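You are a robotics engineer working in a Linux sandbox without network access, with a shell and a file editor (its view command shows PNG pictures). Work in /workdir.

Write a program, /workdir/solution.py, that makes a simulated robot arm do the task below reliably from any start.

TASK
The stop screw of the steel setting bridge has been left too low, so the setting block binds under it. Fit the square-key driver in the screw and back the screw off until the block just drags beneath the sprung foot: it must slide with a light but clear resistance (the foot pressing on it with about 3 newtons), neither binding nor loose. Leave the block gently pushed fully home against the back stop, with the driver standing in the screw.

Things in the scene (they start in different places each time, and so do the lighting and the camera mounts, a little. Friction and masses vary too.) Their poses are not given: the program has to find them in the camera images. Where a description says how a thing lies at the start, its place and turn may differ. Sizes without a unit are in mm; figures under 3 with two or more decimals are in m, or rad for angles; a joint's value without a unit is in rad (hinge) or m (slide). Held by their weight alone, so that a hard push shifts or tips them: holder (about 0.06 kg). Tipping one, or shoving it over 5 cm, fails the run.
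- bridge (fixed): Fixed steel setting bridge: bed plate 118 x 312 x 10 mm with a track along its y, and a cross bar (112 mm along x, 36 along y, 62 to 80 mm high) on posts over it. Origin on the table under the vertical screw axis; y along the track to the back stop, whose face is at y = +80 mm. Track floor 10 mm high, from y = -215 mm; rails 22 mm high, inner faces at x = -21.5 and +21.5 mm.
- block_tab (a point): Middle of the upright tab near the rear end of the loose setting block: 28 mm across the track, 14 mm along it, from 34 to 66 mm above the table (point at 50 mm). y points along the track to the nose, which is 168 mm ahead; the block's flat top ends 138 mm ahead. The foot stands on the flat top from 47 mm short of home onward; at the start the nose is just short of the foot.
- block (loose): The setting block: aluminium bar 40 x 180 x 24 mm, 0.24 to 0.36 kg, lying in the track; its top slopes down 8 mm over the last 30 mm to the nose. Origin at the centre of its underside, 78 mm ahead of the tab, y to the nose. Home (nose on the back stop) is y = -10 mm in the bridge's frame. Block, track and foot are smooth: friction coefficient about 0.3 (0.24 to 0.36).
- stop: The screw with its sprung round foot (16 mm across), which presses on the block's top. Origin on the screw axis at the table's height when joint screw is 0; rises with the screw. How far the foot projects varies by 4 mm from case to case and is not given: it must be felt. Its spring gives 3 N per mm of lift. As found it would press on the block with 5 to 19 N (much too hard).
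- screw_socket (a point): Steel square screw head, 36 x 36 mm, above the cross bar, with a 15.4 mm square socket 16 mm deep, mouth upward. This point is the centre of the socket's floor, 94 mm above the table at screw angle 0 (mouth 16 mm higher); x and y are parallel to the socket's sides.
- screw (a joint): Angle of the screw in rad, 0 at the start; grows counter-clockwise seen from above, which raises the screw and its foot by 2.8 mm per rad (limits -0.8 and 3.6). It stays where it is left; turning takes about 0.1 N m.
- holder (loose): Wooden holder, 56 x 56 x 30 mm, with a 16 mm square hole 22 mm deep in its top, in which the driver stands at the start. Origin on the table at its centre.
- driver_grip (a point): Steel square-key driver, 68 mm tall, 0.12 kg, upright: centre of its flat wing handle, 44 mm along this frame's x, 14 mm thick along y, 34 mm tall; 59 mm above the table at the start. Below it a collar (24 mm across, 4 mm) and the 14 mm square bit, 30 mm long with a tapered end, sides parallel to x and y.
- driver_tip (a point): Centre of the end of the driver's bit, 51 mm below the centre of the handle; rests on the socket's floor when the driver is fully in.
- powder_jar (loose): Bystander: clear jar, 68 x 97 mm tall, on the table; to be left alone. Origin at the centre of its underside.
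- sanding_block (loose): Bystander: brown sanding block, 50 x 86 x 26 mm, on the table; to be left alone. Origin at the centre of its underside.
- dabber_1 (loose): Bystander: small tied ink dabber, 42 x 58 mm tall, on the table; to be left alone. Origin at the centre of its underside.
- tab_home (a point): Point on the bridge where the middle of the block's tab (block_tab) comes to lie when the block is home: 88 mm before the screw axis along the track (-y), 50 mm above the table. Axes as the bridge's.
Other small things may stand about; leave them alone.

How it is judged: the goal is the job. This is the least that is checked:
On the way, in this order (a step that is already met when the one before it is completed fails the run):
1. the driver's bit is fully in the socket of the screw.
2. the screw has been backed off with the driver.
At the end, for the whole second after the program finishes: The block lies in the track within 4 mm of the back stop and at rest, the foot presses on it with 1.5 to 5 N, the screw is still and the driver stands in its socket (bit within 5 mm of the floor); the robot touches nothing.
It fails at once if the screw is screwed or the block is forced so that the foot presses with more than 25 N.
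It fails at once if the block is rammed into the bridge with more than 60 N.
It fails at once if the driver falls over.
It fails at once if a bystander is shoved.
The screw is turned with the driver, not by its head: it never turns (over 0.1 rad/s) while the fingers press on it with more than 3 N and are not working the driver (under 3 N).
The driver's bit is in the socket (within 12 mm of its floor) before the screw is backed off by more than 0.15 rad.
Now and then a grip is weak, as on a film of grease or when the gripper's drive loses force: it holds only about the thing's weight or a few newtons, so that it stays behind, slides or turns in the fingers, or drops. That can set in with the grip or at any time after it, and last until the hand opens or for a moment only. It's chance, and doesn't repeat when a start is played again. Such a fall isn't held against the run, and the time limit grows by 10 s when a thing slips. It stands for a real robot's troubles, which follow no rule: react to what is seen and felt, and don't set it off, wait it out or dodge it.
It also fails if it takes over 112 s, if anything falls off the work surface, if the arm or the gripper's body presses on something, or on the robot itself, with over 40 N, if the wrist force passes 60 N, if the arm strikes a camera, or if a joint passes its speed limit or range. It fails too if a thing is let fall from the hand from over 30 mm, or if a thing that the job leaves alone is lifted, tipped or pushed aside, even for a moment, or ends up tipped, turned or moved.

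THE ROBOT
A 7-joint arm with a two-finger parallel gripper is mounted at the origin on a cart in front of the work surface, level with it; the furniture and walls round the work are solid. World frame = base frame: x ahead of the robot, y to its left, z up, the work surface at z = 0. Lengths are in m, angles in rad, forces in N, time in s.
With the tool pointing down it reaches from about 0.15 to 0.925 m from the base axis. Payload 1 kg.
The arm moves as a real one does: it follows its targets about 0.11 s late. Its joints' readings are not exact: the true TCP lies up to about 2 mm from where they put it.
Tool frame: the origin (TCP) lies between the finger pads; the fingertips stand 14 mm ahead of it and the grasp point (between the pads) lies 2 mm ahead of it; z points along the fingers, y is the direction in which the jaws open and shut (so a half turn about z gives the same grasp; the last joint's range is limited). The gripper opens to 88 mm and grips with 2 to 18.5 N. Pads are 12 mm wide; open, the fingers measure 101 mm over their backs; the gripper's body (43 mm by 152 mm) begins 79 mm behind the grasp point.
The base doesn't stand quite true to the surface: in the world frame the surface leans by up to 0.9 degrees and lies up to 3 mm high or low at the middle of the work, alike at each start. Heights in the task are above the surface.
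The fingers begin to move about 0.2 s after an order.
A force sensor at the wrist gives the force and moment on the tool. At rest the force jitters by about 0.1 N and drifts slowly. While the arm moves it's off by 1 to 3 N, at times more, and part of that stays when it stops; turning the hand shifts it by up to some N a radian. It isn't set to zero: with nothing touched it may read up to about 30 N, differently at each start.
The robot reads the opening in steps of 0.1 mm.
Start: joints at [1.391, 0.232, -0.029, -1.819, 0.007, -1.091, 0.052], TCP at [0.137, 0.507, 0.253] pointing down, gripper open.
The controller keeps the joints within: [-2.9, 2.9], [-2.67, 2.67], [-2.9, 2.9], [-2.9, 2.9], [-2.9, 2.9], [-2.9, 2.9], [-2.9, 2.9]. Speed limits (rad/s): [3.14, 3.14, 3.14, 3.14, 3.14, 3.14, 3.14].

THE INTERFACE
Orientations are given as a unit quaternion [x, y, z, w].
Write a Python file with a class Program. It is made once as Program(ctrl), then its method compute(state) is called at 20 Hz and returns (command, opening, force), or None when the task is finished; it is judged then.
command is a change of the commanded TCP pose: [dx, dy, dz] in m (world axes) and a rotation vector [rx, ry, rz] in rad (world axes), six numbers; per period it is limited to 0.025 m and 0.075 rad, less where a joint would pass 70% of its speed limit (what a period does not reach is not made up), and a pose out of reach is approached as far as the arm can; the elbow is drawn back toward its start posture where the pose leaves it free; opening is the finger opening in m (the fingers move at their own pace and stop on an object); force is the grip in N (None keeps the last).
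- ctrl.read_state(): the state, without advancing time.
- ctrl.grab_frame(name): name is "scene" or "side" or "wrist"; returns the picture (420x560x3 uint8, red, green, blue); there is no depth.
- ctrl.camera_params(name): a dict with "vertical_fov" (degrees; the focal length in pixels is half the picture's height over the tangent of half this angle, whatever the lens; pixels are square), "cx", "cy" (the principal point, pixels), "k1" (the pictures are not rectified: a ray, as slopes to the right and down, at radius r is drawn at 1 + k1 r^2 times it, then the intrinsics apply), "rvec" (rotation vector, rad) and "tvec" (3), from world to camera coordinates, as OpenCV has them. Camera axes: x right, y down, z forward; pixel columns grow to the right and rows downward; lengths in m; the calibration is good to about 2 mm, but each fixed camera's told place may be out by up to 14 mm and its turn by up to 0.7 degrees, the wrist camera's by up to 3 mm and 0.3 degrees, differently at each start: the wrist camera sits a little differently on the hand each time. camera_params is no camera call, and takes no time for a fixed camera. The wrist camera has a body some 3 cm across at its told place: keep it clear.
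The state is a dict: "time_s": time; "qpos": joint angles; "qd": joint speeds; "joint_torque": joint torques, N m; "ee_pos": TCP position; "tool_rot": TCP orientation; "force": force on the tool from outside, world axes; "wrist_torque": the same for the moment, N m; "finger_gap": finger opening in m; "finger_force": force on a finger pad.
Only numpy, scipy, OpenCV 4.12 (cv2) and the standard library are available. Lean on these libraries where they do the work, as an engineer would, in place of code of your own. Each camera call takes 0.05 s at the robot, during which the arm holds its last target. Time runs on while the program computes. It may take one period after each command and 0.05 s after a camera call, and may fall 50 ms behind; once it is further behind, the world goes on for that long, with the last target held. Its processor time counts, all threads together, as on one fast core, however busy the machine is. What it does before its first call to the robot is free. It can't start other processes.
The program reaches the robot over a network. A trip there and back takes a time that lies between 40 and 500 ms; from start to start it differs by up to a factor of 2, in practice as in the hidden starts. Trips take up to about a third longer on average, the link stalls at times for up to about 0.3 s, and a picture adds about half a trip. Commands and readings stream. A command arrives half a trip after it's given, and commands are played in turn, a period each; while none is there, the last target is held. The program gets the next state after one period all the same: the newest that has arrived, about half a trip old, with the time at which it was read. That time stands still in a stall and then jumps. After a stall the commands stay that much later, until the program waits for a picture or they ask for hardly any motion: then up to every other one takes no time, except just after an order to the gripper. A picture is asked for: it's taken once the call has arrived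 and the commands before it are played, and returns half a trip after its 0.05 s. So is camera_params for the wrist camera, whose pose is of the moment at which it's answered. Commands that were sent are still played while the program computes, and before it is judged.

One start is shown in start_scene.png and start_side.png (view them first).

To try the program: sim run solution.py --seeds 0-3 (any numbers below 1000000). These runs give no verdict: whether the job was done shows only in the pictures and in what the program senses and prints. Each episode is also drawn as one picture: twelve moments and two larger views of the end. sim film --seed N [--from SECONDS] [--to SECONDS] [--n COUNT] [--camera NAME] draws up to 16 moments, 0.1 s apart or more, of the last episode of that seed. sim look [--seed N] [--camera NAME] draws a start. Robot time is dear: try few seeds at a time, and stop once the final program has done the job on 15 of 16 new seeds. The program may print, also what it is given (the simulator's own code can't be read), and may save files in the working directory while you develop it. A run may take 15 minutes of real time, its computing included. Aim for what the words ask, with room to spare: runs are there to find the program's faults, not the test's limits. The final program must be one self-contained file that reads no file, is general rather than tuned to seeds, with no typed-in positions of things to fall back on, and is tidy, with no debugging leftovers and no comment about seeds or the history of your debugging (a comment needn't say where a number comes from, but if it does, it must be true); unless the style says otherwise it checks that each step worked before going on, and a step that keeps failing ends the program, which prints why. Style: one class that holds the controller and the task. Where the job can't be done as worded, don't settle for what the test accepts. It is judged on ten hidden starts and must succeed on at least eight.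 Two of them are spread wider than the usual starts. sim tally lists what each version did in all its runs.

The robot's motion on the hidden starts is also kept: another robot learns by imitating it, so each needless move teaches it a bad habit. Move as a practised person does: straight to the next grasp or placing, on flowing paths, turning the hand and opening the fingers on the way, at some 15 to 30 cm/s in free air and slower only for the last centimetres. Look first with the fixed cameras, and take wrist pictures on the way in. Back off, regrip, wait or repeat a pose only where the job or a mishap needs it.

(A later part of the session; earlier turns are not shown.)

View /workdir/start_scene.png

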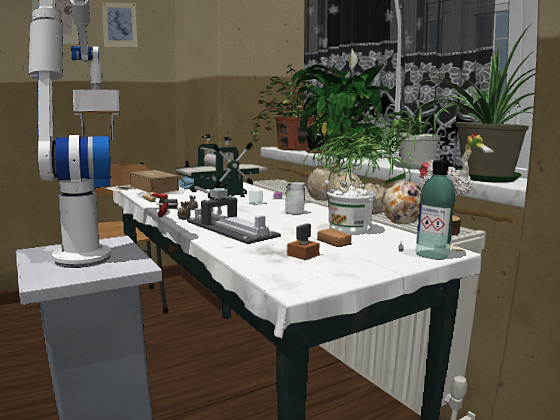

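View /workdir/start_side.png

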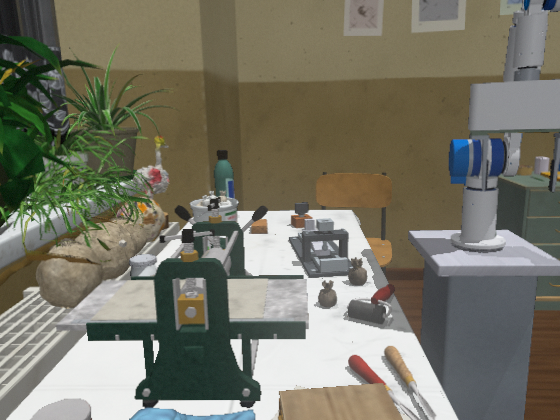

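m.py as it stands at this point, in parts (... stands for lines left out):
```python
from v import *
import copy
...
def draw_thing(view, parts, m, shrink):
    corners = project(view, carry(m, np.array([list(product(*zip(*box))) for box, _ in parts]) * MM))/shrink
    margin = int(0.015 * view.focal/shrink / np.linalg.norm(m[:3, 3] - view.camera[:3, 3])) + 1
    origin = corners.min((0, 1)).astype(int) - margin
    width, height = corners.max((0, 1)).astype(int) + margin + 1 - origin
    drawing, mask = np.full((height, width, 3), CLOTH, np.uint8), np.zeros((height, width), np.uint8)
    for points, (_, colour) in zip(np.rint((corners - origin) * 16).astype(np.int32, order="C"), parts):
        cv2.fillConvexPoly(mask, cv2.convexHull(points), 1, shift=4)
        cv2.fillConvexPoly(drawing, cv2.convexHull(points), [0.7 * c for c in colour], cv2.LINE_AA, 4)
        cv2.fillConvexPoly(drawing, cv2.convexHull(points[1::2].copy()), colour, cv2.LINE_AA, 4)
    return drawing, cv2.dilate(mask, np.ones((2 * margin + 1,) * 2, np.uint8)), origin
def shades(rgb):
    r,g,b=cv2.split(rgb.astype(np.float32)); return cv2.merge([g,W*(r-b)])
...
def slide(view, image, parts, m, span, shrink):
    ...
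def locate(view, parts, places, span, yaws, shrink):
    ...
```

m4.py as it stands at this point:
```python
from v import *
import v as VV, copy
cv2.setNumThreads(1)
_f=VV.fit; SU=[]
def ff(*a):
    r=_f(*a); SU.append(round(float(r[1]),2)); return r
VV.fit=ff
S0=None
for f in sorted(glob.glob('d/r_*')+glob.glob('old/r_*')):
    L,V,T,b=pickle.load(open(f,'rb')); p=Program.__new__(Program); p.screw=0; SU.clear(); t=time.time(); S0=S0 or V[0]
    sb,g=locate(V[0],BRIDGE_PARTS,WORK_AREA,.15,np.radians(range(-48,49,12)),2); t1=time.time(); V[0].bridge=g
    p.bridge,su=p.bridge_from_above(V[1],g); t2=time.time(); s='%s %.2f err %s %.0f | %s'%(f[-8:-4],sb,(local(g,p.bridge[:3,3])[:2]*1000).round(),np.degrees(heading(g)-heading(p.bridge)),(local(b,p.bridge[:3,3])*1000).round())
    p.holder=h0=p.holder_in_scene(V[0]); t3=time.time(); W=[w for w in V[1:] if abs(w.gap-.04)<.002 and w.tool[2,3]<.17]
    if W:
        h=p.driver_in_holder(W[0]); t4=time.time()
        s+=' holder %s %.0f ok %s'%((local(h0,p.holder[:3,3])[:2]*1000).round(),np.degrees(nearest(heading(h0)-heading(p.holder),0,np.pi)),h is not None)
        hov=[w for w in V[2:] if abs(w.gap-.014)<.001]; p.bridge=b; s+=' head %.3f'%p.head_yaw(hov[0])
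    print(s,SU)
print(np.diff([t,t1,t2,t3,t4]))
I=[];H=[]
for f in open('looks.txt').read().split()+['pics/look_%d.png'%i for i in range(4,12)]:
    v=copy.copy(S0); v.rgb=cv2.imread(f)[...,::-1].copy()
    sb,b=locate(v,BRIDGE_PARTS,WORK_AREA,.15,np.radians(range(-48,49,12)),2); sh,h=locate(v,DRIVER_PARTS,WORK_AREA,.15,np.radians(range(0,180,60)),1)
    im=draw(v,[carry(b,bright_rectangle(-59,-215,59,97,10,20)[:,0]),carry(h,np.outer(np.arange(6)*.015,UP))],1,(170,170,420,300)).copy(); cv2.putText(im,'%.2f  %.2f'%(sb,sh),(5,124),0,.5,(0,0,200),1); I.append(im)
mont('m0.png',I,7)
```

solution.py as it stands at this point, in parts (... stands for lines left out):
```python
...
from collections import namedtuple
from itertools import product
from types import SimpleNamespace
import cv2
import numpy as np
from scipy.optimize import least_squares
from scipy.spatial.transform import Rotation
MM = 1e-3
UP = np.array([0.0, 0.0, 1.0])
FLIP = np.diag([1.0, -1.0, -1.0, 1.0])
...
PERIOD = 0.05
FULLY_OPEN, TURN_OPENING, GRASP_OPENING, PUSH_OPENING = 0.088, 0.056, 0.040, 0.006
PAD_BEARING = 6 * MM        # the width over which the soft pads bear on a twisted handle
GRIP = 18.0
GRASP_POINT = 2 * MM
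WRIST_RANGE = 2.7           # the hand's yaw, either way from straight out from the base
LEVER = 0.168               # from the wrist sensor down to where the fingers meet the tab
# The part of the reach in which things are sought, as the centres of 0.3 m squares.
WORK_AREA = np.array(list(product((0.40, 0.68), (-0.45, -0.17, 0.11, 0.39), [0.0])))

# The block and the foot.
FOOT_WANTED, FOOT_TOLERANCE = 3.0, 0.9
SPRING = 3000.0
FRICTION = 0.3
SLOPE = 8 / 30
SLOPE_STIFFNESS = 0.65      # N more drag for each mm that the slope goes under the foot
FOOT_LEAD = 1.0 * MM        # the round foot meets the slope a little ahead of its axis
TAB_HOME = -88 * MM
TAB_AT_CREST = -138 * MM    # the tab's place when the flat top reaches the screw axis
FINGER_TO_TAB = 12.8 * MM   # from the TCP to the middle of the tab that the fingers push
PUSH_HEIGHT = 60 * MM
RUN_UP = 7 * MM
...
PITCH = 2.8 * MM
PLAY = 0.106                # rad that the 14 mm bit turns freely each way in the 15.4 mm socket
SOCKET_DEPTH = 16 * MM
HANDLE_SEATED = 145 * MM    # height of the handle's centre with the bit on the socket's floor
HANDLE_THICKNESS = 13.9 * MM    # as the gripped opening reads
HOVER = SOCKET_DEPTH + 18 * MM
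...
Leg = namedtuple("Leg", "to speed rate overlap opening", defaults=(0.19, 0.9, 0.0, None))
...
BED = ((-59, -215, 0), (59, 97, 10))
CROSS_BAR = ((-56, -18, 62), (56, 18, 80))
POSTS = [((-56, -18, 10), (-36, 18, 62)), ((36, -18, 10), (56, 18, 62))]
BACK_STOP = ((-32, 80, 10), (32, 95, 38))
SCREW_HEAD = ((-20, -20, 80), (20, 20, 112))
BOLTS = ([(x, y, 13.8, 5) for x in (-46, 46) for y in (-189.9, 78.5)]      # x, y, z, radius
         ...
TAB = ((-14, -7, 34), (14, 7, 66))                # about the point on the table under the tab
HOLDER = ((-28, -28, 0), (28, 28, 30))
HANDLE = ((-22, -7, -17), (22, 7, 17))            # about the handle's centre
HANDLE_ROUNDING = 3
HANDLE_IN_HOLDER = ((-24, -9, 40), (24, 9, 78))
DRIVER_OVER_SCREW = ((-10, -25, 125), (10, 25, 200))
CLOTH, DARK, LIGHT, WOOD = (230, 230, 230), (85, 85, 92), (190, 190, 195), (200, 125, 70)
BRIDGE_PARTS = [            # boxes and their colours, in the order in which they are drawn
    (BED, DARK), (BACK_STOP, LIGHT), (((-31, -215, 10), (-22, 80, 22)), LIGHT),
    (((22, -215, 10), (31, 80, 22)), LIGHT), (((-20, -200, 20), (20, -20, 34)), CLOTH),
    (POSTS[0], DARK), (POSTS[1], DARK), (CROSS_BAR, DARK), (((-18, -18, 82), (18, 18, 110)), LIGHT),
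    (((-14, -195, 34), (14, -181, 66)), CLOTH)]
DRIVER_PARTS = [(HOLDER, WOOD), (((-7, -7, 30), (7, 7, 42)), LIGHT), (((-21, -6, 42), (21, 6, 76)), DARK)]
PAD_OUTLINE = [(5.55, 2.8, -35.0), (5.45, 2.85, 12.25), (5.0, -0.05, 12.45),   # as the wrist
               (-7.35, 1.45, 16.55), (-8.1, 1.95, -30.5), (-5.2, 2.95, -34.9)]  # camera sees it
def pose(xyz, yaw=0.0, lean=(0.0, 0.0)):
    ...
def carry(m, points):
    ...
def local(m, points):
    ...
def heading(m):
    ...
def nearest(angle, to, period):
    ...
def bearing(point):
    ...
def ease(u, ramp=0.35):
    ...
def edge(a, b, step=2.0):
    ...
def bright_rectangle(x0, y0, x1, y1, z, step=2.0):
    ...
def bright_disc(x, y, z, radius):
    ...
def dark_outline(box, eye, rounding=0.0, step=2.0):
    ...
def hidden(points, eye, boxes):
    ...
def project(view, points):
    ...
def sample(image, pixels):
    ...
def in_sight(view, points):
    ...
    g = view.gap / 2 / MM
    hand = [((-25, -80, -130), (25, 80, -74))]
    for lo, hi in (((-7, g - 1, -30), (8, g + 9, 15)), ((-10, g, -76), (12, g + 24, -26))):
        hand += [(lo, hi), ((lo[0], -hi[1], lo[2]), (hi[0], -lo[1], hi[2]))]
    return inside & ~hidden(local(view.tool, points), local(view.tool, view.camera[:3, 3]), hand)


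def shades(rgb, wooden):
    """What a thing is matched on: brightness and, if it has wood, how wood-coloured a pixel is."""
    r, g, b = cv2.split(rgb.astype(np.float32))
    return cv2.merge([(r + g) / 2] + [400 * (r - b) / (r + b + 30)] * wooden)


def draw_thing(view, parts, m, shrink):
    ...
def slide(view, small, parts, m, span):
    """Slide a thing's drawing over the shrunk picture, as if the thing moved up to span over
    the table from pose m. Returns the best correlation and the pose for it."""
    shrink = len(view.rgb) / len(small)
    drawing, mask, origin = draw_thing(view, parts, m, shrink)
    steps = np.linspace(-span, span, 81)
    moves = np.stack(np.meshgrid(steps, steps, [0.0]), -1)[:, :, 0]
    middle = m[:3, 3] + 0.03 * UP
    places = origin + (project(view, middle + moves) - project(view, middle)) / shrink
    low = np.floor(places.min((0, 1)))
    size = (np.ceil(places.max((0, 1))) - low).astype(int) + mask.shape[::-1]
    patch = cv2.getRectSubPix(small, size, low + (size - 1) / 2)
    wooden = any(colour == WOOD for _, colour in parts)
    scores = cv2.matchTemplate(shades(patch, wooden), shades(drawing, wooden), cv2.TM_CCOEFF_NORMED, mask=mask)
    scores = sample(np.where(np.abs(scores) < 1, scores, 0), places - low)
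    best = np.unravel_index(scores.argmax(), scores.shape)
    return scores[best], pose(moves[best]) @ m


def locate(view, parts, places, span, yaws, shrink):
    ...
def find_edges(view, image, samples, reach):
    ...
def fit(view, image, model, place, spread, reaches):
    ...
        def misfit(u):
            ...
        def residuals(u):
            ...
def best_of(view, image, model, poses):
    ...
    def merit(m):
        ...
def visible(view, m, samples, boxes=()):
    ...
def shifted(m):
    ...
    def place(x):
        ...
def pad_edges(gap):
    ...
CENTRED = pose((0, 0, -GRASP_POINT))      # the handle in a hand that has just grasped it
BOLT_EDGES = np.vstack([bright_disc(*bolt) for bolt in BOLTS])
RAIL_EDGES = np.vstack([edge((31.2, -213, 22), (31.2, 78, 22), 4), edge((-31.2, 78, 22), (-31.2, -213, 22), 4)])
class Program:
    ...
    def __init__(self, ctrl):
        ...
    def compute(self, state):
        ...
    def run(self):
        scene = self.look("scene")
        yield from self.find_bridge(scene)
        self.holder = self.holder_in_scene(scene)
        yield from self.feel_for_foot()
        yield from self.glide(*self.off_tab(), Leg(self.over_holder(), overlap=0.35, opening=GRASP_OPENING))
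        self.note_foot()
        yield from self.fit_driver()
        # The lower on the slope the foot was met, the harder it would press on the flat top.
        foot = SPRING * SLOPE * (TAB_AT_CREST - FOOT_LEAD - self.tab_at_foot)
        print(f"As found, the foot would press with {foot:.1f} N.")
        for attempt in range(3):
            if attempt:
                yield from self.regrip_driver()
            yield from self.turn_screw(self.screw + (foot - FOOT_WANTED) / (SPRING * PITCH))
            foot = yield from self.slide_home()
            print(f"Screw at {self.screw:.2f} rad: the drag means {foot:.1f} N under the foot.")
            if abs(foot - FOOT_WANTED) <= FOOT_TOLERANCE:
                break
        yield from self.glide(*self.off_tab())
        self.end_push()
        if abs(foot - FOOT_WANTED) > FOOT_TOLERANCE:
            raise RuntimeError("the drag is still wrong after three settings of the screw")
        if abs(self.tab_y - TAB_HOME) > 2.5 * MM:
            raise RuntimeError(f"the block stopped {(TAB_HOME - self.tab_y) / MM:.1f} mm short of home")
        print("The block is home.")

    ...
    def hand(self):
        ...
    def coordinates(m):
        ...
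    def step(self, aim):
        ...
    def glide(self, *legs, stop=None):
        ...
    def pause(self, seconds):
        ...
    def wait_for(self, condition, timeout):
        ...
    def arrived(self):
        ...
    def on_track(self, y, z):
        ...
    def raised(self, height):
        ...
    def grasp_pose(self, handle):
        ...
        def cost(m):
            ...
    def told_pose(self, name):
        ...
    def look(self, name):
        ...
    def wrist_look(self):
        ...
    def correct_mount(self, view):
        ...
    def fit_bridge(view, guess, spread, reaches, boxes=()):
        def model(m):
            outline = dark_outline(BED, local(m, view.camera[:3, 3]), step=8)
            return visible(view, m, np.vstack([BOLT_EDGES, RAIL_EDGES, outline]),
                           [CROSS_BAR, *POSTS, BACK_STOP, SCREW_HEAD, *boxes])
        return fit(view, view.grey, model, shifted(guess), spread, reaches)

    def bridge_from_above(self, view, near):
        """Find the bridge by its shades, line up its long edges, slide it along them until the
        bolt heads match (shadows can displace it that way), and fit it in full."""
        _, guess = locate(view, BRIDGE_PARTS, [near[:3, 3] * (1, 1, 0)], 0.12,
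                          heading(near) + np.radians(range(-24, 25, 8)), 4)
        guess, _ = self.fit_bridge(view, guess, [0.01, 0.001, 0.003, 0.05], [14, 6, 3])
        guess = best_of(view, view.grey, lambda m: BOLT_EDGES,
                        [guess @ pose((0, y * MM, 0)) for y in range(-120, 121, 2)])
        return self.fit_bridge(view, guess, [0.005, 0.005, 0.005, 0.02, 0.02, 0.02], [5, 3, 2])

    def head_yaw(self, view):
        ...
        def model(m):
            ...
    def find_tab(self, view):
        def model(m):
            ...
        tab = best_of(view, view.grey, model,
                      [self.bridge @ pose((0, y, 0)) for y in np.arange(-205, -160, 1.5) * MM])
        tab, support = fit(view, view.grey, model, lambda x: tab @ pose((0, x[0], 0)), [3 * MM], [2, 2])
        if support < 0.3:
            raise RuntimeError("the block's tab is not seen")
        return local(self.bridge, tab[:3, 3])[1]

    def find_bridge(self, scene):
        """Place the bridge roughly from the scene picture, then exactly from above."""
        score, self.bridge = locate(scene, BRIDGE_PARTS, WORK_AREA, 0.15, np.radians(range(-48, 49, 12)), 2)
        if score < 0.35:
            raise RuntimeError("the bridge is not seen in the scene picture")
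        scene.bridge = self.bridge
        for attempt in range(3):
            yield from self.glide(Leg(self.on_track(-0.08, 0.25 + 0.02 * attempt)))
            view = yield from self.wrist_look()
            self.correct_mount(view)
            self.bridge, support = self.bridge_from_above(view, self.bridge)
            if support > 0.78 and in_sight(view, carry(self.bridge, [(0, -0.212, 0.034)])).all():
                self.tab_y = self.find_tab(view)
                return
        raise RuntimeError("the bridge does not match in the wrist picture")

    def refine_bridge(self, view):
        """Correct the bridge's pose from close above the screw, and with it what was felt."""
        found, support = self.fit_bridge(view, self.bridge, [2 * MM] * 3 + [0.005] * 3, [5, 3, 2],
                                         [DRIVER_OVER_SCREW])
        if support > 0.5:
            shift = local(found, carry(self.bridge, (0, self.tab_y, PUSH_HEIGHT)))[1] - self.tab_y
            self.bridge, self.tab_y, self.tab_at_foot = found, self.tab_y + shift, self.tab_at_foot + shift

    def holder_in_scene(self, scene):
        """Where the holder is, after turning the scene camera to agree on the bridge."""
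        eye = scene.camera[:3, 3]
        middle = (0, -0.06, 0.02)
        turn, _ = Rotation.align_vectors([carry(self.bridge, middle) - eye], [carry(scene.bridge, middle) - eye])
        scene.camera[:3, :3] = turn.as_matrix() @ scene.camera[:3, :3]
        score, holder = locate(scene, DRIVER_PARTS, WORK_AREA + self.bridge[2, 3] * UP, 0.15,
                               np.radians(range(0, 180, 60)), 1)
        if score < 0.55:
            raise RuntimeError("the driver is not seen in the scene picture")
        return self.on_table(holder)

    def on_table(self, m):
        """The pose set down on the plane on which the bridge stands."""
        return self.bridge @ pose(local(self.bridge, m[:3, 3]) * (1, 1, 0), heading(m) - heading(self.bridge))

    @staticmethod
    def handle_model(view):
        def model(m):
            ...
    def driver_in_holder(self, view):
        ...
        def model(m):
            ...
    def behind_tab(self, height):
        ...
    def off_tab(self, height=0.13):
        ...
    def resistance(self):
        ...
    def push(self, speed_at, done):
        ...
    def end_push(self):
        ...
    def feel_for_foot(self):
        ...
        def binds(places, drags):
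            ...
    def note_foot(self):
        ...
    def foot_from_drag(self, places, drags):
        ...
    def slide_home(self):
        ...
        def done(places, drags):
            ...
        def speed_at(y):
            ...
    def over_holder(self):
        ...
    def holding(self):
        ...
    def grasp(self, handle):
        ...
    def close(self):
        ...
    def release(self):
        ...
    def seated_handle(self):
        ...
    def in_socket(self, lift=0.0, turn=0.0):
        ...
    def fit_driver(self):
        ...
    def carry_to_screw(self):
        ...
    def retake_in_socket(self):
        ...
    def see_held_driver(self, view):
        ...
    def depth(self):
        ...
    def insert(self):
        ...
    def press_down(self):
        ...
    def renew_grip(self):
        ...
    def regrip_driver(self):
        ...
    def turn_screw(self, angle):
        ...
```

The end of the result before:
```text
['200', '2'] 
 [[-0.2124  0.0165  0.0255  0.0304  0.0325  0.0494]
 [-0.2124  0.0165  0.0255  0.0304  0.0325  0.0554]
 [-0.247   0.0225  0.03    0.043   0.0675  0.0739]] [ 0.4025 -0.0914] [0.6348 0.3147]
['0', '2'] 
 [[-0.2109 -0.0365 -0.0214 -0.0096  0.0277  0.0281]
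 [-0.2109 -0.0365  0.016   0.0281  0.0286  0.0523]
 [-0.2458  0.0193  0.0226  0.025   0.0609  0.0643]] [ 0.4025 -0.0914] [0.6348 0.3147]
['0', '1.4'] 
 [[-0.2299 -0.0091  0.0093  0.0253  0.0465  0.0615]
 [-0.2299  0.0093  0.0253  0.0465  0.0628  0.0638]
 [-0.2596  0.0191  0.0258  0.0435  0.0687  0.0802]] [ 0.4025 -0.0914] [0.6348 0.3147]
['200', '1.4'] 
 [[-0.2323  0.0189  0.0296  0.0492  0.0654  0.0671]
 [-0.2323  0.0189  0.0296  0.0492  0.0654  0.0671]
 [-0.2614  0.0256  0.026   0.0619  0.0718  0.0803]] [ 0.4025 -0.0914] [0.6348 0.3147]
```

```bash
cd /workdir; python - <<'E'
s=open('solution.py').read()
s=s.replace('''def shades(rgb, wooden):
    """What a thing is matched on: brightness and, if it has wood, how wood-coloured a pixel is."""''','''def shades(rgb):
    """What things are matched on: brightness, and how wood-coloured a pixel is."""''').replace("cv2.merge([(r + g) / 2] + [400 * (r - b) / (r + b + 30)] * wooden)","cv2.merge([(r + g) / 2, 300 * (r - b) / (r + b + 30)])")
s=s.replace('''    wooden = any(colour == WOOD for _, colour in parts)
''','').replace(", wooden)",")")
s=s.replace('''places - low)
    best =''','''places - low)
    scores *= np.linalg.norm(middle + moves, axis=-1) < WORK_RADIUS
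    best =''')
s=s.replace("(-0.45, -0.17, 0.11, 0.39), [0.0])))","(-0.45, -0.17, 0.11, 0.39), [0.0])))\nWORK_RADIUS = 0.84")
s=s.replace('''        scene = self.look("scene")
        yield from self.find_bridge(scene)
        self.holder = self.holder_in_scene(scene)
''','''        yield from self.survey()
''')
a=s.index("    def find_bridge("); b=s.index("    def refine_bridge")
s=s[:a]+'''    def survey(self):
        """Place the bridge and the holder roughly from the scene picture, then the bridge
        exactly from above. The scene camera's error at the bridge is taken off the holder."""
        scene = self.look("scene")
        score, bridge = locate(scene, BRIDGE_PARTS, WORK_AREA, 0.15, np.radians(range(-48, 49, 12)), 1.4)
        if score < 0.35:
            raise RuntimeError("the bridge is not seen in the scene picture")
        score, holder = locate(scene, DRIVER_PARTS, WORK_AREA, 0.15, np.radians(range(0, 180, 45)), 1)
        if score < 0.55:
            raise RuntimeError("the driver is not seen in the scene picture")
        yield from self.find_bridge(bridge)
        eye, middle = scene.camera[:3, 3], (0, -0.06, 0.03)
        error, _ = Rotation.align_vectors([carry(self.bridge, middle) - eye], [carry(bridge, middle) - eye])
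        ray = error.apply(holder[:3, 3] - eye)
        reach = -local(self.bridge, eye)[2] / (ray @ self.bridge[:3, 2])
        self.holder = self.on_table(pose(eye + reach * ray, heading(holder)))

    def find_bridge(self, guess):
        for attempt in range(3):
            self.bridge = pose(guess[:3, 3] * (1, 1, 0), heading(guess))
            yield from self.glide(Leg(self.on_track(-0.08, 0.25 + 0.02 * attempt)))
            view = yield from self.wrist_look()
            self.correct_mount(view)
            guess, support = self.bridge_from_above(view)
            if support > 0.78 and in_sight(view, carry(guess, [(0, -0.212, 0.034)])).all():
                self.bridge = guess
                self.tab_y = self.find_tab(view)
                return
        raise RuntimeError("the bridge does not match in the wrist picture")

'''+s[b:]
a=s.index("    def holder_in_scene("); b=s.index("    def on_table")
s=s[:a]+s[b:]
s=s.replace("def bridge_from_above(self, view, near):","def bridge_from_above(self, view):").replace("[near[:3, 3] * (1, 1, 0)], 0.12,\n                          heading(near) + np.radians(range(-24, 25, 8)), 4)","[self.bridge[:3, 3]], 0.12,\n                          heading(self.bridge) + np.radians(range(-32, 33, 8)), 4)")
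open('solution.py','w').write(s)
E
python - <<'E'
s=open('m4.py').read()
s=s.replace("range(-48,49,12)),2)","range(-48,49,12)),1.4)").replace("p.bridge,su=p.bridge_from_above(V[1],g)","p.bridge=g; p.bridge,su=p.bridge_from_above(V[1])").replace("p.holder_in_scene(V[0])","locate(V[0],DRIVER_PARTS,WORK_AREA,.15,np.radians(range(0,180,45)),1)[1]").replace("0,180,60","0,180,45")
open('m4.py','w').write(s)
E
OMP_NUM_THREADS=1 python m4.py; sed -n '/^class Program/,$p' solution.py
```

View /workdir/m0.png

```text
2224 0.77 err [-2. -6.] 1 | [-0. -0.  0.] holder [-4.  0.] -2 ok True head -0.006 [0.93, 0.98, 1.0, 0.85, 0.81]
2225 0.79 err [-0. -6.] 1 | [-1. -0.  0.] holder [ 9. 10.] -1 ok True head -0.002 [0.93, 0.99, 1.0, 0.97, 0.79]
2226 0.83 err [  4. -14.] -0 | [-1. -0.  0.] holder [ -4. -12.] -3 ok True head -0.006 [0.98, 0.99, 1.0, 0.99, 0.84]
2228 0.70 err [-18.  -5.] -0 | [-0. -0.  1.] holder [-7.  6.] 2 ok True head -0.009 [0.98, 0.98, 1.0, 0.96, 0.67]
2259 0.83 err [-10. -18.] 1 | [-1. -1.  0.] holder [-3. -8.] -1 ok True head -0.004 [0.97, 0.98, 1.0, 0.88, 0.75]
2262 0.76 err [ 23. -10.] 2 | [-1. -0. -0.] holder [  9. -19.] 0 ok True head -0.002 [0.99, 0.99, 1.0, 1.0, 0.66]
2265 0.71 err [ -3. -30.] 1 | [-0. -0.  0.] holder [ -4. -18.] -3 ok True head -0.008 [0.99, 0.98, 1.0, 0.91, 0.81]
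2283 0.78 err [-14.  -6.] -2 | [-1. -1.  0.] holder [-3.  4.] 1 ok True head -0.008 [1.0, 1.0, 1.0, 1.0, 0.77]
2291 0.81 err [ 8. 25.] -1 | [-2. 23. -1.] [0.95, 0.97]
2299 0.81 err [ -5. -16.] -0 | [-0. -0. -0.] holder [ 0. -5.] 4 ok True head -0.005 [0.93, 0.99, 1.0, 1.0, 0.75]
2308 0.73 err [ -9. -22.] -0 | [-1. -1.  0.] holder [-1. -6.] -2 ok True head -0.010 [0.96, 0.98, 1.0, 0.99, 0.83]
2316 0.73 err [-14. -23.] 0 | [-1. -1. -0.] holder [1. 9.] -6 ok True head -0.006 [0.96, 0.99, 1.0, 1.0, 0.83]
1622 0.78 err [ 10. -11.] 0 | [-0. -0.  1.] holder [12. -7.] 2 ok True head -0.003 [0.96, 0.97, 1.0, 0.96, 0.71]
1623 0.75 err [-3.  2.] -1 | [-1.  0.  0.] holder [-2. -2.] 7 ok True head -0.004 [0.92, 0.97, 1.0, 1.0, 0.85]
1624 0.81 err [-1.  8.] -1 | [-1.  0. -0.] holder [-3. -3.] -4 ok True head -0.010 [0.95, 0.99, 1.0, 0.95, 0.82]
1625 0.80 err [  7. -22.] 1 | [-0.  0.  0.] holder [ 5. -9.] 6 ok True head -0.003 [0.96, 0.99, 1.0, 0.92, 0.83]
1747 0.77 err [2. 0.] 1 | [-0. -0. -0.] holder [-2. -2.] 0 ok True head -0.005 [0.99, 1.0, 1.0, 1.0, 0.72]
1748 0.78 err [-10. -14.] -3 | [-1. -1.  0.] holder [ -3. -10.] -0 ok True head -0.005 [0.96, 0.99, 1.0, 0.89, 0.78]
1749 0.78 err [-4. -3.] -1 | [-0.  0. -0.] holder [5. 2.] 3 ok True head -0.000 [0.97, 1.0, 1.0, 0.92, 0.7]
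1750 0.84 err [ -7. -16.] -1 | [-0. -1.  0.] holder [ 2. 11.] 3 ok True head -0.005 [0.98, 0.99, 1.0, 0.97, 0.82]
1782 0.76 err [-20. -45.] -0 | [ -3. -59.  -1.] [0.99, 1.0]
1790 0.66 err [-4. 14.] -2 | [-1. -1.  0.] holder [ 4. -9.] -2 ok True head -0.010 [0.92, 0.99, 1.0, 0.98, 0.81]
1798 0.81 err [-7.  9.] -1 | [-1. -1.  0.] holder [ 4. -0.] 3 ok True head -0.003 [0.99, 0.99, 1.0, 0.98, 0.8]
1801 0.77 err [-1.  2.] -1 | [-1. -1.  0.] holder [ 1. -1.] 4 ok True head -0.003 [0.93, 0.99, 1.0, 0.97, 0.69]
2041 0.75 err [ -8. -16.] -1 | [-1.  0.  0.] holder [-1. -4.] -2 ok True head -0.004 [0.97, 0.96, 1.0, 0.89, 0.83]
2065 0.84 err [ -5. -16.] -1 | [-1. -0.  0.] holder [-5. -7.] 1 ok True head -0.008 [0.92, 0.99, 1.0, 0.86, 0.81]
2087 0.82 err [-3.  5.] -3 | [-0. -0.  0.] holder [20. 15.] 6 ok True head -0.007 [0.97, 0.99, 1.0, 0.94, 0.83]
2109 0.79 err [ -5. -28.] 1 | [-1. -0.  0.] holder [ -5. -13.] 4 ok True head -0.004 [0.95, 0.99, 1.0, 0.98, 0.83]
2133 0.83 err [1. 4.] -0 | [-1. -1. -0.] holder [ 7. -1.] 6 ok True head -0.008 [0.97, 0.99, 1.0, 0.99, 0.79]
2155 0.68 err [3. 5.] -2 | [ 0. -0.  0.] holder [11.  3.] -1 ok True head -0.004 [0.96, 0.97, 1.0, 0.97, 0.82]
[0.6395 0.1917 0.3316 0.1556]
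class Program:
    """The task runs as a generator that yields one command per period.

    Hand poses are tool poses flipped so that z points up. The commanded hand pose, aim,
    is kept as (x, y, z, yaw, lean about x, lean about y)."""

    def __init__(self, ctrl):
        self.ctrl = ctrl
        self.state = ctrl.read_state()
        self.aim = self.coordinates(self.hand())
        self.opening = FULLY_OPEN
        self.lens = {name: ctrl.camera_params(name) for name in ("scene", "wrist")}
        self.mount = np.linalg.inv(self.hand() @ FLIP) @ self.told_pose("wrist")
        self.bridge = None
        self.handle_yaw = -np.pi / 2    # on the bridge, with the bit square in the unturned screw
        self.holder = None
        self.held = None            # the driver's handle in the hand
        self.screw = 0.0
        self.tab_y = None           # the tab along the track
        self.tab_at_foot = None     # the tab's place when the nose met the foot as found
        self.free_drag = None       # what the block takes to slide clear of the foot
        self.trace = None           # readings of the present push
        self.script = self.run()

    def compute(self, state):
        self.state = state
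        if self.trace is not None:
            self.trace.append(state)
        try:
            return next(self.script), self.opening, GRIP
        except StopIteration:
            return None
        except RuntimeError as reason:
            print(f"Stopped: {reason}")
            return None

    def run(self):
        yield from self.survey()
        yield from self.feel_for_foot()
        yield from self.glide(*self.off_tab(), Leg(self.over_holder(), overlap=0.35, opening=GRASP_OPENING))
        self.note_foot()
        yield from self.fit_driver()
        # The lower on the slope the foot was met, the harder it would press on the flat top.
        foot = SPRING * SLOPE * (TAB_AT_CREST - FOOT_LEAD - self.tab_at_foot)
        print(f"As found, the foot would press with {foot:.1f} N.")
        for attempt in range(3):
            if attempt:
                yield from self.regrip_driver()
            yield from self.turn_screw(self.screw + (foot - FOOT_WANTED) / (SPRING * PITCH))
            foot = yield from self.slide_home()
            print(f"Screw at {self.screw:.2f} rad: the drag means {foot:.1f} N under the foot.")
            if abs(foot - FOOT_WANTED) <= FOOT_TOLERANCE:
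                break
        yield from self.glide(*self.off_tab())
        self.end_push()
        if abs(foot - FOOT_WANTED) > FOOT_TOLERANCE:
            raise RuntimeError("the drag is still wrong after three settings of the screw")
        if abs(self.tab_y - TAB_HOME) > 2.5 * MM:
            raise RuntimeError(f"the block stopped {(TAB_HOME - self.tab_y) / MM:.1f} mm short of home")
        print("The block is home.")

    # ------------------------------------------------------------ moving
    def hand(self):
        m = pose(self.state["ee_pos"])
        m[:3, :3] = Rotation.from_quat(self.state["tool_rot"]).as_matrix()
        return m @ FLIP

    @staticmethod
    def coordinates(m):
        """A hand pose as an aim, with the yaw that the last joint can reach."""
        axis = np.cross(UP, m[:3, 2])
        lean = axis[:2] / np.sinc(np.arccos(min(m[2, 2], 1.0)) / np.pi)
        yaw = heading(pose((0, 0, 0), 0.0, -lean) @ m)
        return np.r_[m[:3, 3], nearest(yaw, bearing(m[:3, 3]), 2 * np.pi), lean]

    def step(self, aim):
        old, new = (pose(a[:3], a[3], a[4:])[:3, :3] for a in (self.aim, aim))
        command = np.r_[aim[:3] - self.aim[:3], Rotation.from_matrix(new @ old.T).as_rotvec()]
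        self.aim = aim
        return command

    def glide(self, *legs, stop=None):
        """Move through the legs as one flowing path. If stop() comes true, slow down to a
        halt on the path and return False."""
        start = last = self.aim
        plan, end = [], 0.0
        for leg in legs:
            goal = self.coordinates(leg.to)
            change = goal - last
            way = np.linalg.norm(change[:3])
            swing = bearing(goal) - bearing(last)
            turn = max(np.linalg.norm(change[3:]), 0.75 * abs(change[3] - swing))
            duration = max(way / leg.speed, turn / leg.rate, np.sqrt(7 * way), np.sqrt(1.2 * turn), PERIOD)
            begin = max(end - min(leg.overlap, 0.7 * duration), 0.0)
            plan.append((begin, duration, change, leg.opening))
            last, end = goal, max(end, begin + duration)
        t, pace, stopping = 0.0, 1.0, False
        while t < end and pace > 0:
            t += PERIOD * pace
            aim = start.copy()
            for begin, duration, change, opening in plan:
                aim += change * ease((t - begin) / duration)
                if opening is not None and t > begin:
                    self.opening = opening
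            yield self.step(aim)
            stopping = stopping or (stop is not None and stop())
            pace -= 0.2 * stopping
        return not stopping

    def pause(self, seconds):
        for _ in range(round(seconds / PERIOD)):
            yield np.zeros(6)

    def wait_for(self, condition, timeout):
        for _ in range(round(timeout / PERIOD)):
            if condition():
                return True
            yield np.zeros(6)
        return False

    def arrived(self):
        error = self.coordinates(self.hand()) - self.aim
        return np.linalg.norm(error[:3]) < 2.5 * MM and abs(error[3]) < 0.015

    def on_track(self, y, z):
        """The hand over the track, its jaws across it and its camera to the rear."""
        return self.bridge @ pose((0, y, z), -np.pi / 2)

    def raised(self, height):
        return pose(self.aim[:3] + height * self.bridge[:3, 2], self.aim[3], self.aim[4:])

    def grasp_pose(self, handle):
        """Of the two grasps on the handle, the one with the less turning of the hand."""
        options = [handle @ pose((0, 0, GRASP_POINT), turn) for turn in (0.0, np.pi)]

        def cost(m):
            aim = self.coordinates(m)
            return abs(aim[3] - self.aim[3]) + 10 * (abs(aim[3] - bearing(aim)) > WRIST_RANGE)
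        return min(options, key=cost)

    # ------------------------------------------------------------ looking
    def told_pose(self, name):
        camera = pose(self.lens[name]["tvec"])
        camera[:3, :3] = Rotation.from_rotvec(self.lens[name]["rvec"]).as_matrix()
        return np.linalg.inv(camera)

    def look(self, name):
        rgb = self.ctrl.grab_frame(name)
        self.state = self.ctrl.read_state()
        tool, lens = self.hand() @ FLIP, self.lens[name]
        grey = cv2.cvtColor(rgb, cv2.COLOR_RGB2GRAY).astype(np.float32)
        return SimpleNamespace(
            rgb=rgb, grey=cv2.GaussianBlur(grey, (3, 3), 0.6), tool=tool, gap=self.state["finger_gap"],
            camera=tool @ self.mount if name == "wrist" else self.told_pose(name),
            centre=np.array([lens["cx"], lens["cy"]]), k1=lens["k1"],
            focal=len(rgb) / 2 / np.tan(np.radians(lens["vertical_fov"]) / 2))

    def wrist_look(self):
        """A wrist picture with the hand at rest. If the hand stays off its aim, the
        controller has cut a command short, and the aim is taken from the readings."""
        yield from self.pause(0.15)
        view = self.look("wrist")
        if not self.arrived():
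            if not (yield from self.wait_for(self.arrived, 1.0)):
                self.aim = self.coordinates(self.hand())
            view = self.look("wrist")
        return view

    def correct_mount(self, view):
        """Shift the wrist camera's told place so that the pads appear where they are."""
        pads, support = fit(view, view.grey, lambda m: pad_edges(view.gap), shifted(view.tool),
                            [3 * MM] * 3, [8, 4, 2])
        if support < 0.5:
            raise RuntimeError("the finger pads are not seen in the wrist picture")
        self.mount[:3, 3] -= local(view.tool, pads[:3, 3])
        view.camera = view.tool @ self.mount

    @staticmethod
    def fit_bridge(view, guess, spread, reaches, boxes=()):
        def model(m):
            outline = dark_outline(BED, local(m, view.camera[:3, 3]), step=8)
            return visible(view, m, np.vstack([BOLT_EDGES, RAIL_EDGES, outline]),
                           [CROSS_BAR, *POSTS, BACK_STOP, SCREW_HEAD, *boxes])
        return fit(view, view.grey, model, shifted(guess), spread, reaches)

    def bridge_from_above(self, view):
        """Find the bridge by its shades, line up its long edges, slide it along them until the
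        bolt heads match (shadows can displace it that way), and fit it in full."""
        _, guess = locate(view, BRIDGE_PARTS, [self.bridge[:3, 3]], 0.12,
                          heading(self.bridge) + np.radians(range(-32, 33, 8)), 4)
        guess, _ = self.fit_bridge(view, guess, [0.01, 0.001, 0.003, 0.05], [14, 6, 3])
        guess = best_of(view, view.grey, lambda m: BOLT_EDGES,
                        [guess @ pose((0, y * MM, 0)) for y in range(-120, 121, 2)])
        return self.fit_bridge(view, guess, [0.005, 0.005, 0.005, 0.02, 0.02, 0.02], [5, 3, 2])

    def head_yaw(self, view):
        """The turn of the screw's square head on the bridge, within 45 degrees."""
        def model(m):
            return visible(view, m, bright_rectangle(-18, -18, 18, 18, 110))
        head = best_of(view, view.grey, model,
                       [self.bridge @ pose((0, 0, 0), yaw) for yaw in np.radians(range(-45, 45, 3))])
        head, support = fit(view, view.grey, model, shifted(head), [0.5 * MM] * 3 + [0.1], [2, 2])
        if support < 0.3:
            raise RuntimeError("the screw's head is not seen")
        return heading(np.linalg.inv(self.bridge) @ head)

    def find_tab(self, view):
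        def model(m):
            rear = np.vstack([edge((-12, -7, 66), (12, -7, 66), 1), edge((-19, -12, 34), (19, -12, 34), 1)])
            return visible(view, m, rear, [TAB])
        tab = best_of(view, view.grey, model,
                      [self.bridge @ pose((0, y, 0)) for y in np.arange(-205, -160, 1.5) * MM])
        tab, support = fit(view, view.grey, model, lambda x: tab @ pose((0, x[0], 0)), [3 * MM], [2, 2])
        if support < 0.3:
            raise RuntimeError("the block's tab is not seen")
        return local(self.bridge, tab[:3, 3])[1]

    def survey(self):
        """Place the bridge and the holder roughly from the scene picture, then the bridge
        exactly from above. The scene camera's error at the bridge is taken off the holder."""
        scene = self.look("scene")
        score, bridge = locate(scene, BRIDGE_PARTS, WORK_AREA, 0.15, np.radians(range(-48, 49, 12)), 1.4)
        if score < 0.35:
            raise RuntimeError("the bridge is not seen in the scene picture")
        score, holder = locate(scene, DRIVER_PARTS, WORK_AREA, 0.15, np.radians(range(0, 180, 45)), 1)
        if score < 0.55:
            raise RuntimeError("the driver is not seen in the scene picture")
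        yield from self.find_bridge(bridge)
        eye, middle = scene.camera[:3, 3], (0, -0.06, 0.03)
        error, _ = Rotation.align_vectors([carry(self.bridge, middle) - eye], [carry(bridge, middle) - eye])
        ray = error.apply(holder[:3, 3] - eye)
        reach = -local(self.bridge, eye)[2] / (ray @ self.bridge[:3, 2])
        self.holder = self.on_table(pose(eye + reach * ray, heading(holder)))

    def find_bridge(self, guess):
        for attempt in range(3):
            self.bridge = pose(guess[:3, 3] * (1, 1, 0), heading(guess))
            yield from self.glide(Leg(self.on_track(-0.08, 0.25 + 0.02 * attempt)))
            view = yield from self.wrist_look()
< truncated lines 271-309 >
...                         [1.5 * MM, 1.5 * MM, 0.3 * MM, 0.1], [6, 3, 2])
        return handle if support > 0.7 and share > 0.55 else None

    # ------------------------------------------------------------ the block
    def behind_tab(self, height):
        return self.on_track(self.tab_y - FINGER_TO_TAB - RUN_UP, height)

    def off_tab(self, height=0.13):
        """Legs that draw the fingers back from the tab and lift them over it."""
        y = local(self.bridge, [self.aim[:3], self.state["ee_pos"]])[:, 1].min() - 6 * MM
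        return [Leg(self.on_track(y, PUSH_HEIGHT)), Leg(self.on_track(y, height), overlap=0.1)]

    def resistance(self):
        """The push so far: the tab's places and the drag at each. The wrist's moment is far
        steadier than its force, so the drag is taken from that. The friction due to the
        fingers' own downward load on the block is left out."""
        place, force, moment = (np.array([s[key] for s in self.trace])
                                for key in ("ee_pos", "force", "wrist_torque"))
        place = local(self.bridge, place)
        y = place[:, 1] + FINGER_TO_TAB
        forward = np.abs(place[:, 2] - PUSH_HEIGHT) < 4 * MM
        forward[np.argmax(np.where(forward, y, -np.inf)) + 1:] = False
        free, touching = forward & (y < self.tab_y - 2 * MM), forward & (y > self.tab_y + MM)
        if not free.any():
            return np.zeros(0), np.zeros(0)
        push, load = -moment @ self.bridge[:3, 0] / LEVER, force @ self.bridge[:3, 2]
        drag = push - np.median(push[free]) - FRICTION * (load - np.median(load[free]))
        touching &= np.cumsum(forward & (drag > 0.35)) > 0
        return y[touching], drag[touching]

    def push(self, speed_at, done):
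        """Push the tab along the track at speed_at(its place) until done(places, drags)."""
        self.trace = [self.state]
        y, speed = local(self.bridge, self.aim[:3])[1], 0.0
        while True:
            speed += np.clip(speed_at(y + FINGER_TO_TAB) - speed, -0.004, 0.004)
            y += speed * PERIOD
            yield self.step(self.coordinates(self.on_track(y, PUSH_HEIGHT)))
            places, drags = self.resistance()
            if len(drags) >= 3 and done(places, drags):
                return
            if y + FINGER_TO_TAB > TAB_HOME + 0.025 or (drags > 22).any():
                yield from self.glide(*self.off_tab())
                raise RuntimeError("the block does not slide as it should")

    def end_push(self):
        """The whole push's readings; notes where the block has come to lie."""
        places, drags = self.resistance()
        self.tab_y, self.trace = places.max(), None
        return places, drags

    def feel_for_foot(self):
        """Slide the block on until the slope of its nose meets the foot."""
        def binds(places, drags):
            return len(drags) > 8 and drags[-2:].min() > np.median(drags) + 0.7 or places[-1] > TAB_AT_CREST

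        yield from self.glide(Leg(self.behind_tab(0.135), opening=PUSH_OPENING),
                              Leg(self.behind_tab(PUSH_HEIGHT), speed=0.1, overlap=0.55))
        yield from self.push(lambda y: 0.018 if y < TAB_AT_CREST - 0.026 else 0.010, binds)

    def note_foot(self):
        """From the first push: the free block's drag, and where it began to rise."""
        places, drags = self.end_push()
        on_slope = places < TAB_AT_CREST - 3 * MM
        places, drags = places[on_slope] / MM, drags[on_slope]
        if len(places) < 8 or drags.max() < np.median(drags) + 0.5:
            raise RuntimeError("the foot was not felt on the block's nose")
        free_drag, met, _ = least_squares(
            lambda x: np.r_[x[0] + x[2] * np.maximum(places - x[1], 0) - drags, x[2] - SLOPE_STIFFNESS],
            [np.median(drags), places[-1] - (drags[-1] - np.median(drags)) / SLOPE_STIFFNESS, SLOPE_STIFFNESS],
            loss="soft_l1", f_scale=0.15).x
        self.free_drag, self.tab_at_foot = free_drag, met * MM

    def foot_from_drag(self, places, drags):
        """The foot's force from the drag on the flat top, where it adds friction both above
        and below the block; None until enough of the flat has passed under it."""
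        flat = (places > TAB_AT_CREST + 4 * MM) & (places < TAB_HOME - 1.5 * MM)
        if flat.sum() < 5 or np.ptp(places[flat]) < 6 * MM:
            return None
        return (np.median(drags[flat]) - self.free_drag) / (2 * FRICTION)

    def slide_home(self):
        """Leave the driver and try the block under the foot. If it drags as it should, push it
        on against the back stop. Returns the foot's force."""
        foot = None

        def done(places, drags):
            nonlocal foot
            if foot is None:
                foot = self.foot_from_drag(places, drags)
            if foot is not None and abs(foot - FOOT_WANTED) > FOOT_TOLERANCE:
                return True
            return places[-1] > TAB_HOME - 4 * MM and drags[-2:].min() > np.median(drags) + 2

        def speed_at(y):
            return 0.007 if y > TAB_HOME - 4 * MM else 0.014 if foot is None else 0.025

        yield from self.release()
        clear = self.raised(0.05)
        yield from self.glide(Leg(clear),
                              Leg(self.behind_tab(0.18), overlap=0.2, opening=PUSH_OPENING),
                              Leg(self.behind_tab(PUSH_HEIGHT), speed=0.12, overlap=0.5))
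        yield from self.push(speed_at, done)
        if foot is None:
            yield from self.glide(*self.off_tab())
            raise RuntimeError("no track is left to feel the drag on")
        return foot

    # ------------------------------------------------------------ the driver
    def over_holder(self):
        """The hand where its camera looks down on the holder."""
        return self.grasp_pose(self.holder) @ pose((-0.03, 0, 0.145))

    def holding(self):
        return abs(self.state["finger_gap"] - HANDLE_THICKNESS) < 2.5 * MM

    def grasp(self, handle):
        """Come down on the handle and close on it; returns whether it is held."""
        hand = self.grasp_pose(handle)
        yield from self.glide(Leg(hand @ pose((0, 0, 0.04)), opening=GRASP_OPENING),
                              Leg(hand, speed=0.08, overlap=0.3))
        self.held = CENTRED
        return (yield from self.close())

    def close(self):
        self.opening = 0.0
        yield from self.wait_for(lambda: self.state["finger_gap"] < HANDLE_THICKNESS + 1.5 * MM
                                 and self.state["finger_force"] > 0.5 * GRIP, 1.5)
        return self.holding()

    def release(self):
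        self.opening = GRASP_OPENING
        if not (yield from self.wait_for(lambda: self.state["finger_gap"] > HANDLE_THICKNESS + 4 * MM, 2.0)):
            raise RuntimeError("the fingers do not open")

    def seated_handle(self):
        return self.bridge @ pose((0, 0, HANDLE_SEATED + PITCH * self.screw), self.handle_yaw + self.screw)

    def in_socket(self, lift=0.0, turn=0.0):
        """The hand that holds the bit lift above the socket's floor and turn ahead of its sides."""
        return self.seated_handle() @ pose((0, 0, lift), turn) @ np.linalg.inv(self.held)

    def fit_driver(self):
        """Take the driver from the holder and seat it in the socket."""
        for attempt in range(4):
            if attempt:
                yield from self.glide(Leg(self.raised(max(0.11 - self.aim[2], 0.0)), opening=GRASP_OPENING),
                                      Leg(self.over_holder(), overlap=0.3))
            handle = self.driver_in_holder((yield from self.wrist_look()))
            if handle is None or not (yield from self.grasp(handle)):
                continue
            if (yield from self.carry_to_screw()) and (yield from self.insert()):
                return
            print("The driver slipped from the fingers.")
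            if (yield from self.retake_in_socket()):
                return
        raise RuntimeError("the driver could not be brought into the socket")

    def carry_to_screw(self):
        """Draw the driver out and bring it over the socket; returns whether it is still held."""
        high = self.in_socket(HOVER + 15 * MM)
        return (yield from self.glide(
            Leg(self.raised(25 * MM), speed=0.04), Leg(self.raised(high[2, 3] - self.aim[2]), overlap=0.3),
            Leg(high, overlap=0.6), Leg(self.in_socket(HOVER), overlap=0.25), stop=lambda: not self.holding()))

    def retake_in_socket(self):
        """A driver lost right over the screw may have dropped into it; if so, grasp it there."""
        if np.linalg.norm(local(self.bridge, self.aim[:3])[:2]) > 15 * MM:
            return False
        self.held = CENTRED
        yield from self.glide(Leg(self.in_socket(HOVER + 15 * MM), opening=GRASP_OPENING))
        yield from self.wait_for(lambda: self.state["finger_gap"] > GRASP_OPENING - 2 * MM, 1.5)
        view = yield from self.wrist_look()
        handle, support = fit(view, view.grey, self.handle_model(view), shifted(self.seated_handle()),
                              [3 * MM, 3 * MM, 0.5 * MM, 0.1], [8, 4, 2])
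        if support < 0.4 or not (yield from self.grasp(self.seated_handle())):
            return False
        yield from self.press_down()
        return self.depth() > SOCKET_DEPTH - 5 * MM

    def see_held_driver(self, view):
        """Update where the handle lies in the fingers, in case it has slid."""
        hand, model = view.tool @ FLIP, self.handle_model(view)
        guess = best_of(view, view.grey, model, [hand @ pose((x * MM, 0, z * MM))
                                                 for x in (-1, 1) for z in range(-30, 22, 2)])
        handle, support = fit(view, view.grey, model, lambda x: guess @ pose((x[0], 0, x[1])),
                              [2 * MM, 2 * MM], [5, 3, 2])
        if support < 0.15:
            raise RuntimeError("the driver is not seen in the fingers")
        self.held = np.linalg.inv(hand) @ handle

    def depth(self):
        """How far the driver's tip is below the socket's mouth."""
        return SOCKET_DEPTH - local(self.in_socket(), self.state["ee_pos"])[2]

    def insert(self):
        """Line the bit up over the socket and seat it; returns False if the driver is lost."""
        for nudge in (0.0, 0.0, 1.5 * MM, -1.5 * MM):
            view = yield from self.wrist_look()
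            if not self.holding():
                return False
            self.refine_bridge(view)
            self.see_held_driver(view)
            self.held = self.held @ pose((nudge, 0, 0))
            self.handle_yaw = nearest(self.head_yaw(view), self.handle_yaw, np.pi / 2)
            if abs(self.coordinates(self.in_socket())[3] - self.aim[3]) > 0.05:
                yield from self.glide(Leg(self.in_socket(HOVER)))
            firm = yield from self.press_down()
            if not self.holding():
                return False
            if not firm or self.depth() < SOCKET_DEPTH - 4 * MM:
                self.see_held_driver((yield from self.wrist_look()))
            if self.depth() > SOCKET_DEPTH - 5 * MM:
                if not firm or np.linalg.norm(self.held - CENTRED) > 5 * MM:
                    print("The driver slid in the fingers; taking it afresh.")
                    yield from self.renew_grip()
                return True
            yield from self.glide(Leg(self.in_socket(HOVER), speed=0.08))
        raise RuntimeError("the bit does not enter the socket")

    def press_down(self):
        """Lower the driver into the socket until it is stopped, then ease off to a light
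        load. Returns whether it met a firm stop."""
        start = self.aim
        top = lift = local(self.in_socket(), start[:3])[2]
        aside = start - self.coordinates(self.in_socket(top))
        unloaded, loads, speed = [], [0.0], 0.0
        while min(loads[-2:]) < 2.5:
            depth = self.depth()
            if depth > SOCKET_DEPTH + 5 * MM or not self.holding():
                return False
            if depth < -MM or not unloaded:
                unloaded.append(self.state["force"][2])
            loads.append(self.state["force"][2] - np.median(unloaded))
            wanted = 0.04 if lift > SOCKET_DEPTH + 4 * MM else 0.014 if lift > 1.5 * MM else 0.005
            if lift < SOCKET_DEPTH and SOCKET_DEPTH - lift - depth > 12 * MM:
                wanted = 0.001
            speed += np.clip(wanted - speed, -0.01, 0.01)
            lift -= speed * PERIOD
            aside *= 0.7
            yield self.step(self.coordinates(self.in_socket(lift)) + aside)
        yield from self.glide(Leg(self.in_socket(SOCKET_DEPTH - self.depth() - 0.7 * MM)))
        return True

    def renew_grip(self):
        """Open, square the hand up to the socket and close on the handle again."""
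        yield from self.release()
        self.held = CENTRED
        self.opening = TURN_OPENING
        yield from self.glide(Leg(self.in_socket(), speed=0.05))
        if not (yield from self.close()):
            raise RuntimeError("the driver's handle is not between the fingers")

    def regrip_driver(self):
        """Go back from the tab to the driver standing in the screw."""
        handle = self.seated_handle()
        above = self.grasp_pose(handle) @ pose((0, 0, 0.05))
        rise = self.off_tab(height=0.2)
        yield from self.glide(*rise, Leg(above, overlap=0.2, opening=GRASP_OPENING))
        self.end_push()
        if not (yield from self.grasp(handle)):
            raise RuntimeError("the driver's handle is not between the fingers")
        self.handle_yaw = nearest(self.handle_yaw, self.aim[3] - heading(self.bridge) - self.screw, np.pi)

    def turn_screw(self, angle):
        """Turn the screw to the angle, taking up the bit's play in the socket first. If the
        handle prises the fingers apart, it has stayed behind: take it afresh and go on."""
        if not -0.3 < angle < 2.8:
            raise RuntimeError(f"the screw would have to go to {angle:.1f} rad")
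        for _ in range(4):
            play = np.sign(angle - self.screw) * PLAY
            lift = local(self.in_socket(), self.aim[:3])[2]
            self.screw = angle
            yield from self.glide(Leg(self.in_socket(lift, play), rate=0.7), stop=lambda: not self.holding())
            yield from self.wait_for(self.arrived, 1.2)
            gap = self.state["finger_gap"]
            lag = np.arccos(min(HANDLE_THICKNESS / np.hypot(gap, PAD_BEARING), 1)) - np.arctan2(PAD_BEARING, gap)
            turned = nearest(self.aim[3] - heading(self.bridge) - self.handle_yaw, angle, 2 * np.pi)
            self.screw = turned - play - np.sign(play) * max(lag, 0.0)
            if abs(self.screw - angle) < 0.04:
                return
            if lag > 0.04:
                print("The driver turned in the fingers; taking it afresh.")
                yield from self.renew_grip()
        raise RuntimeError("the screw does not follow the hand")
```

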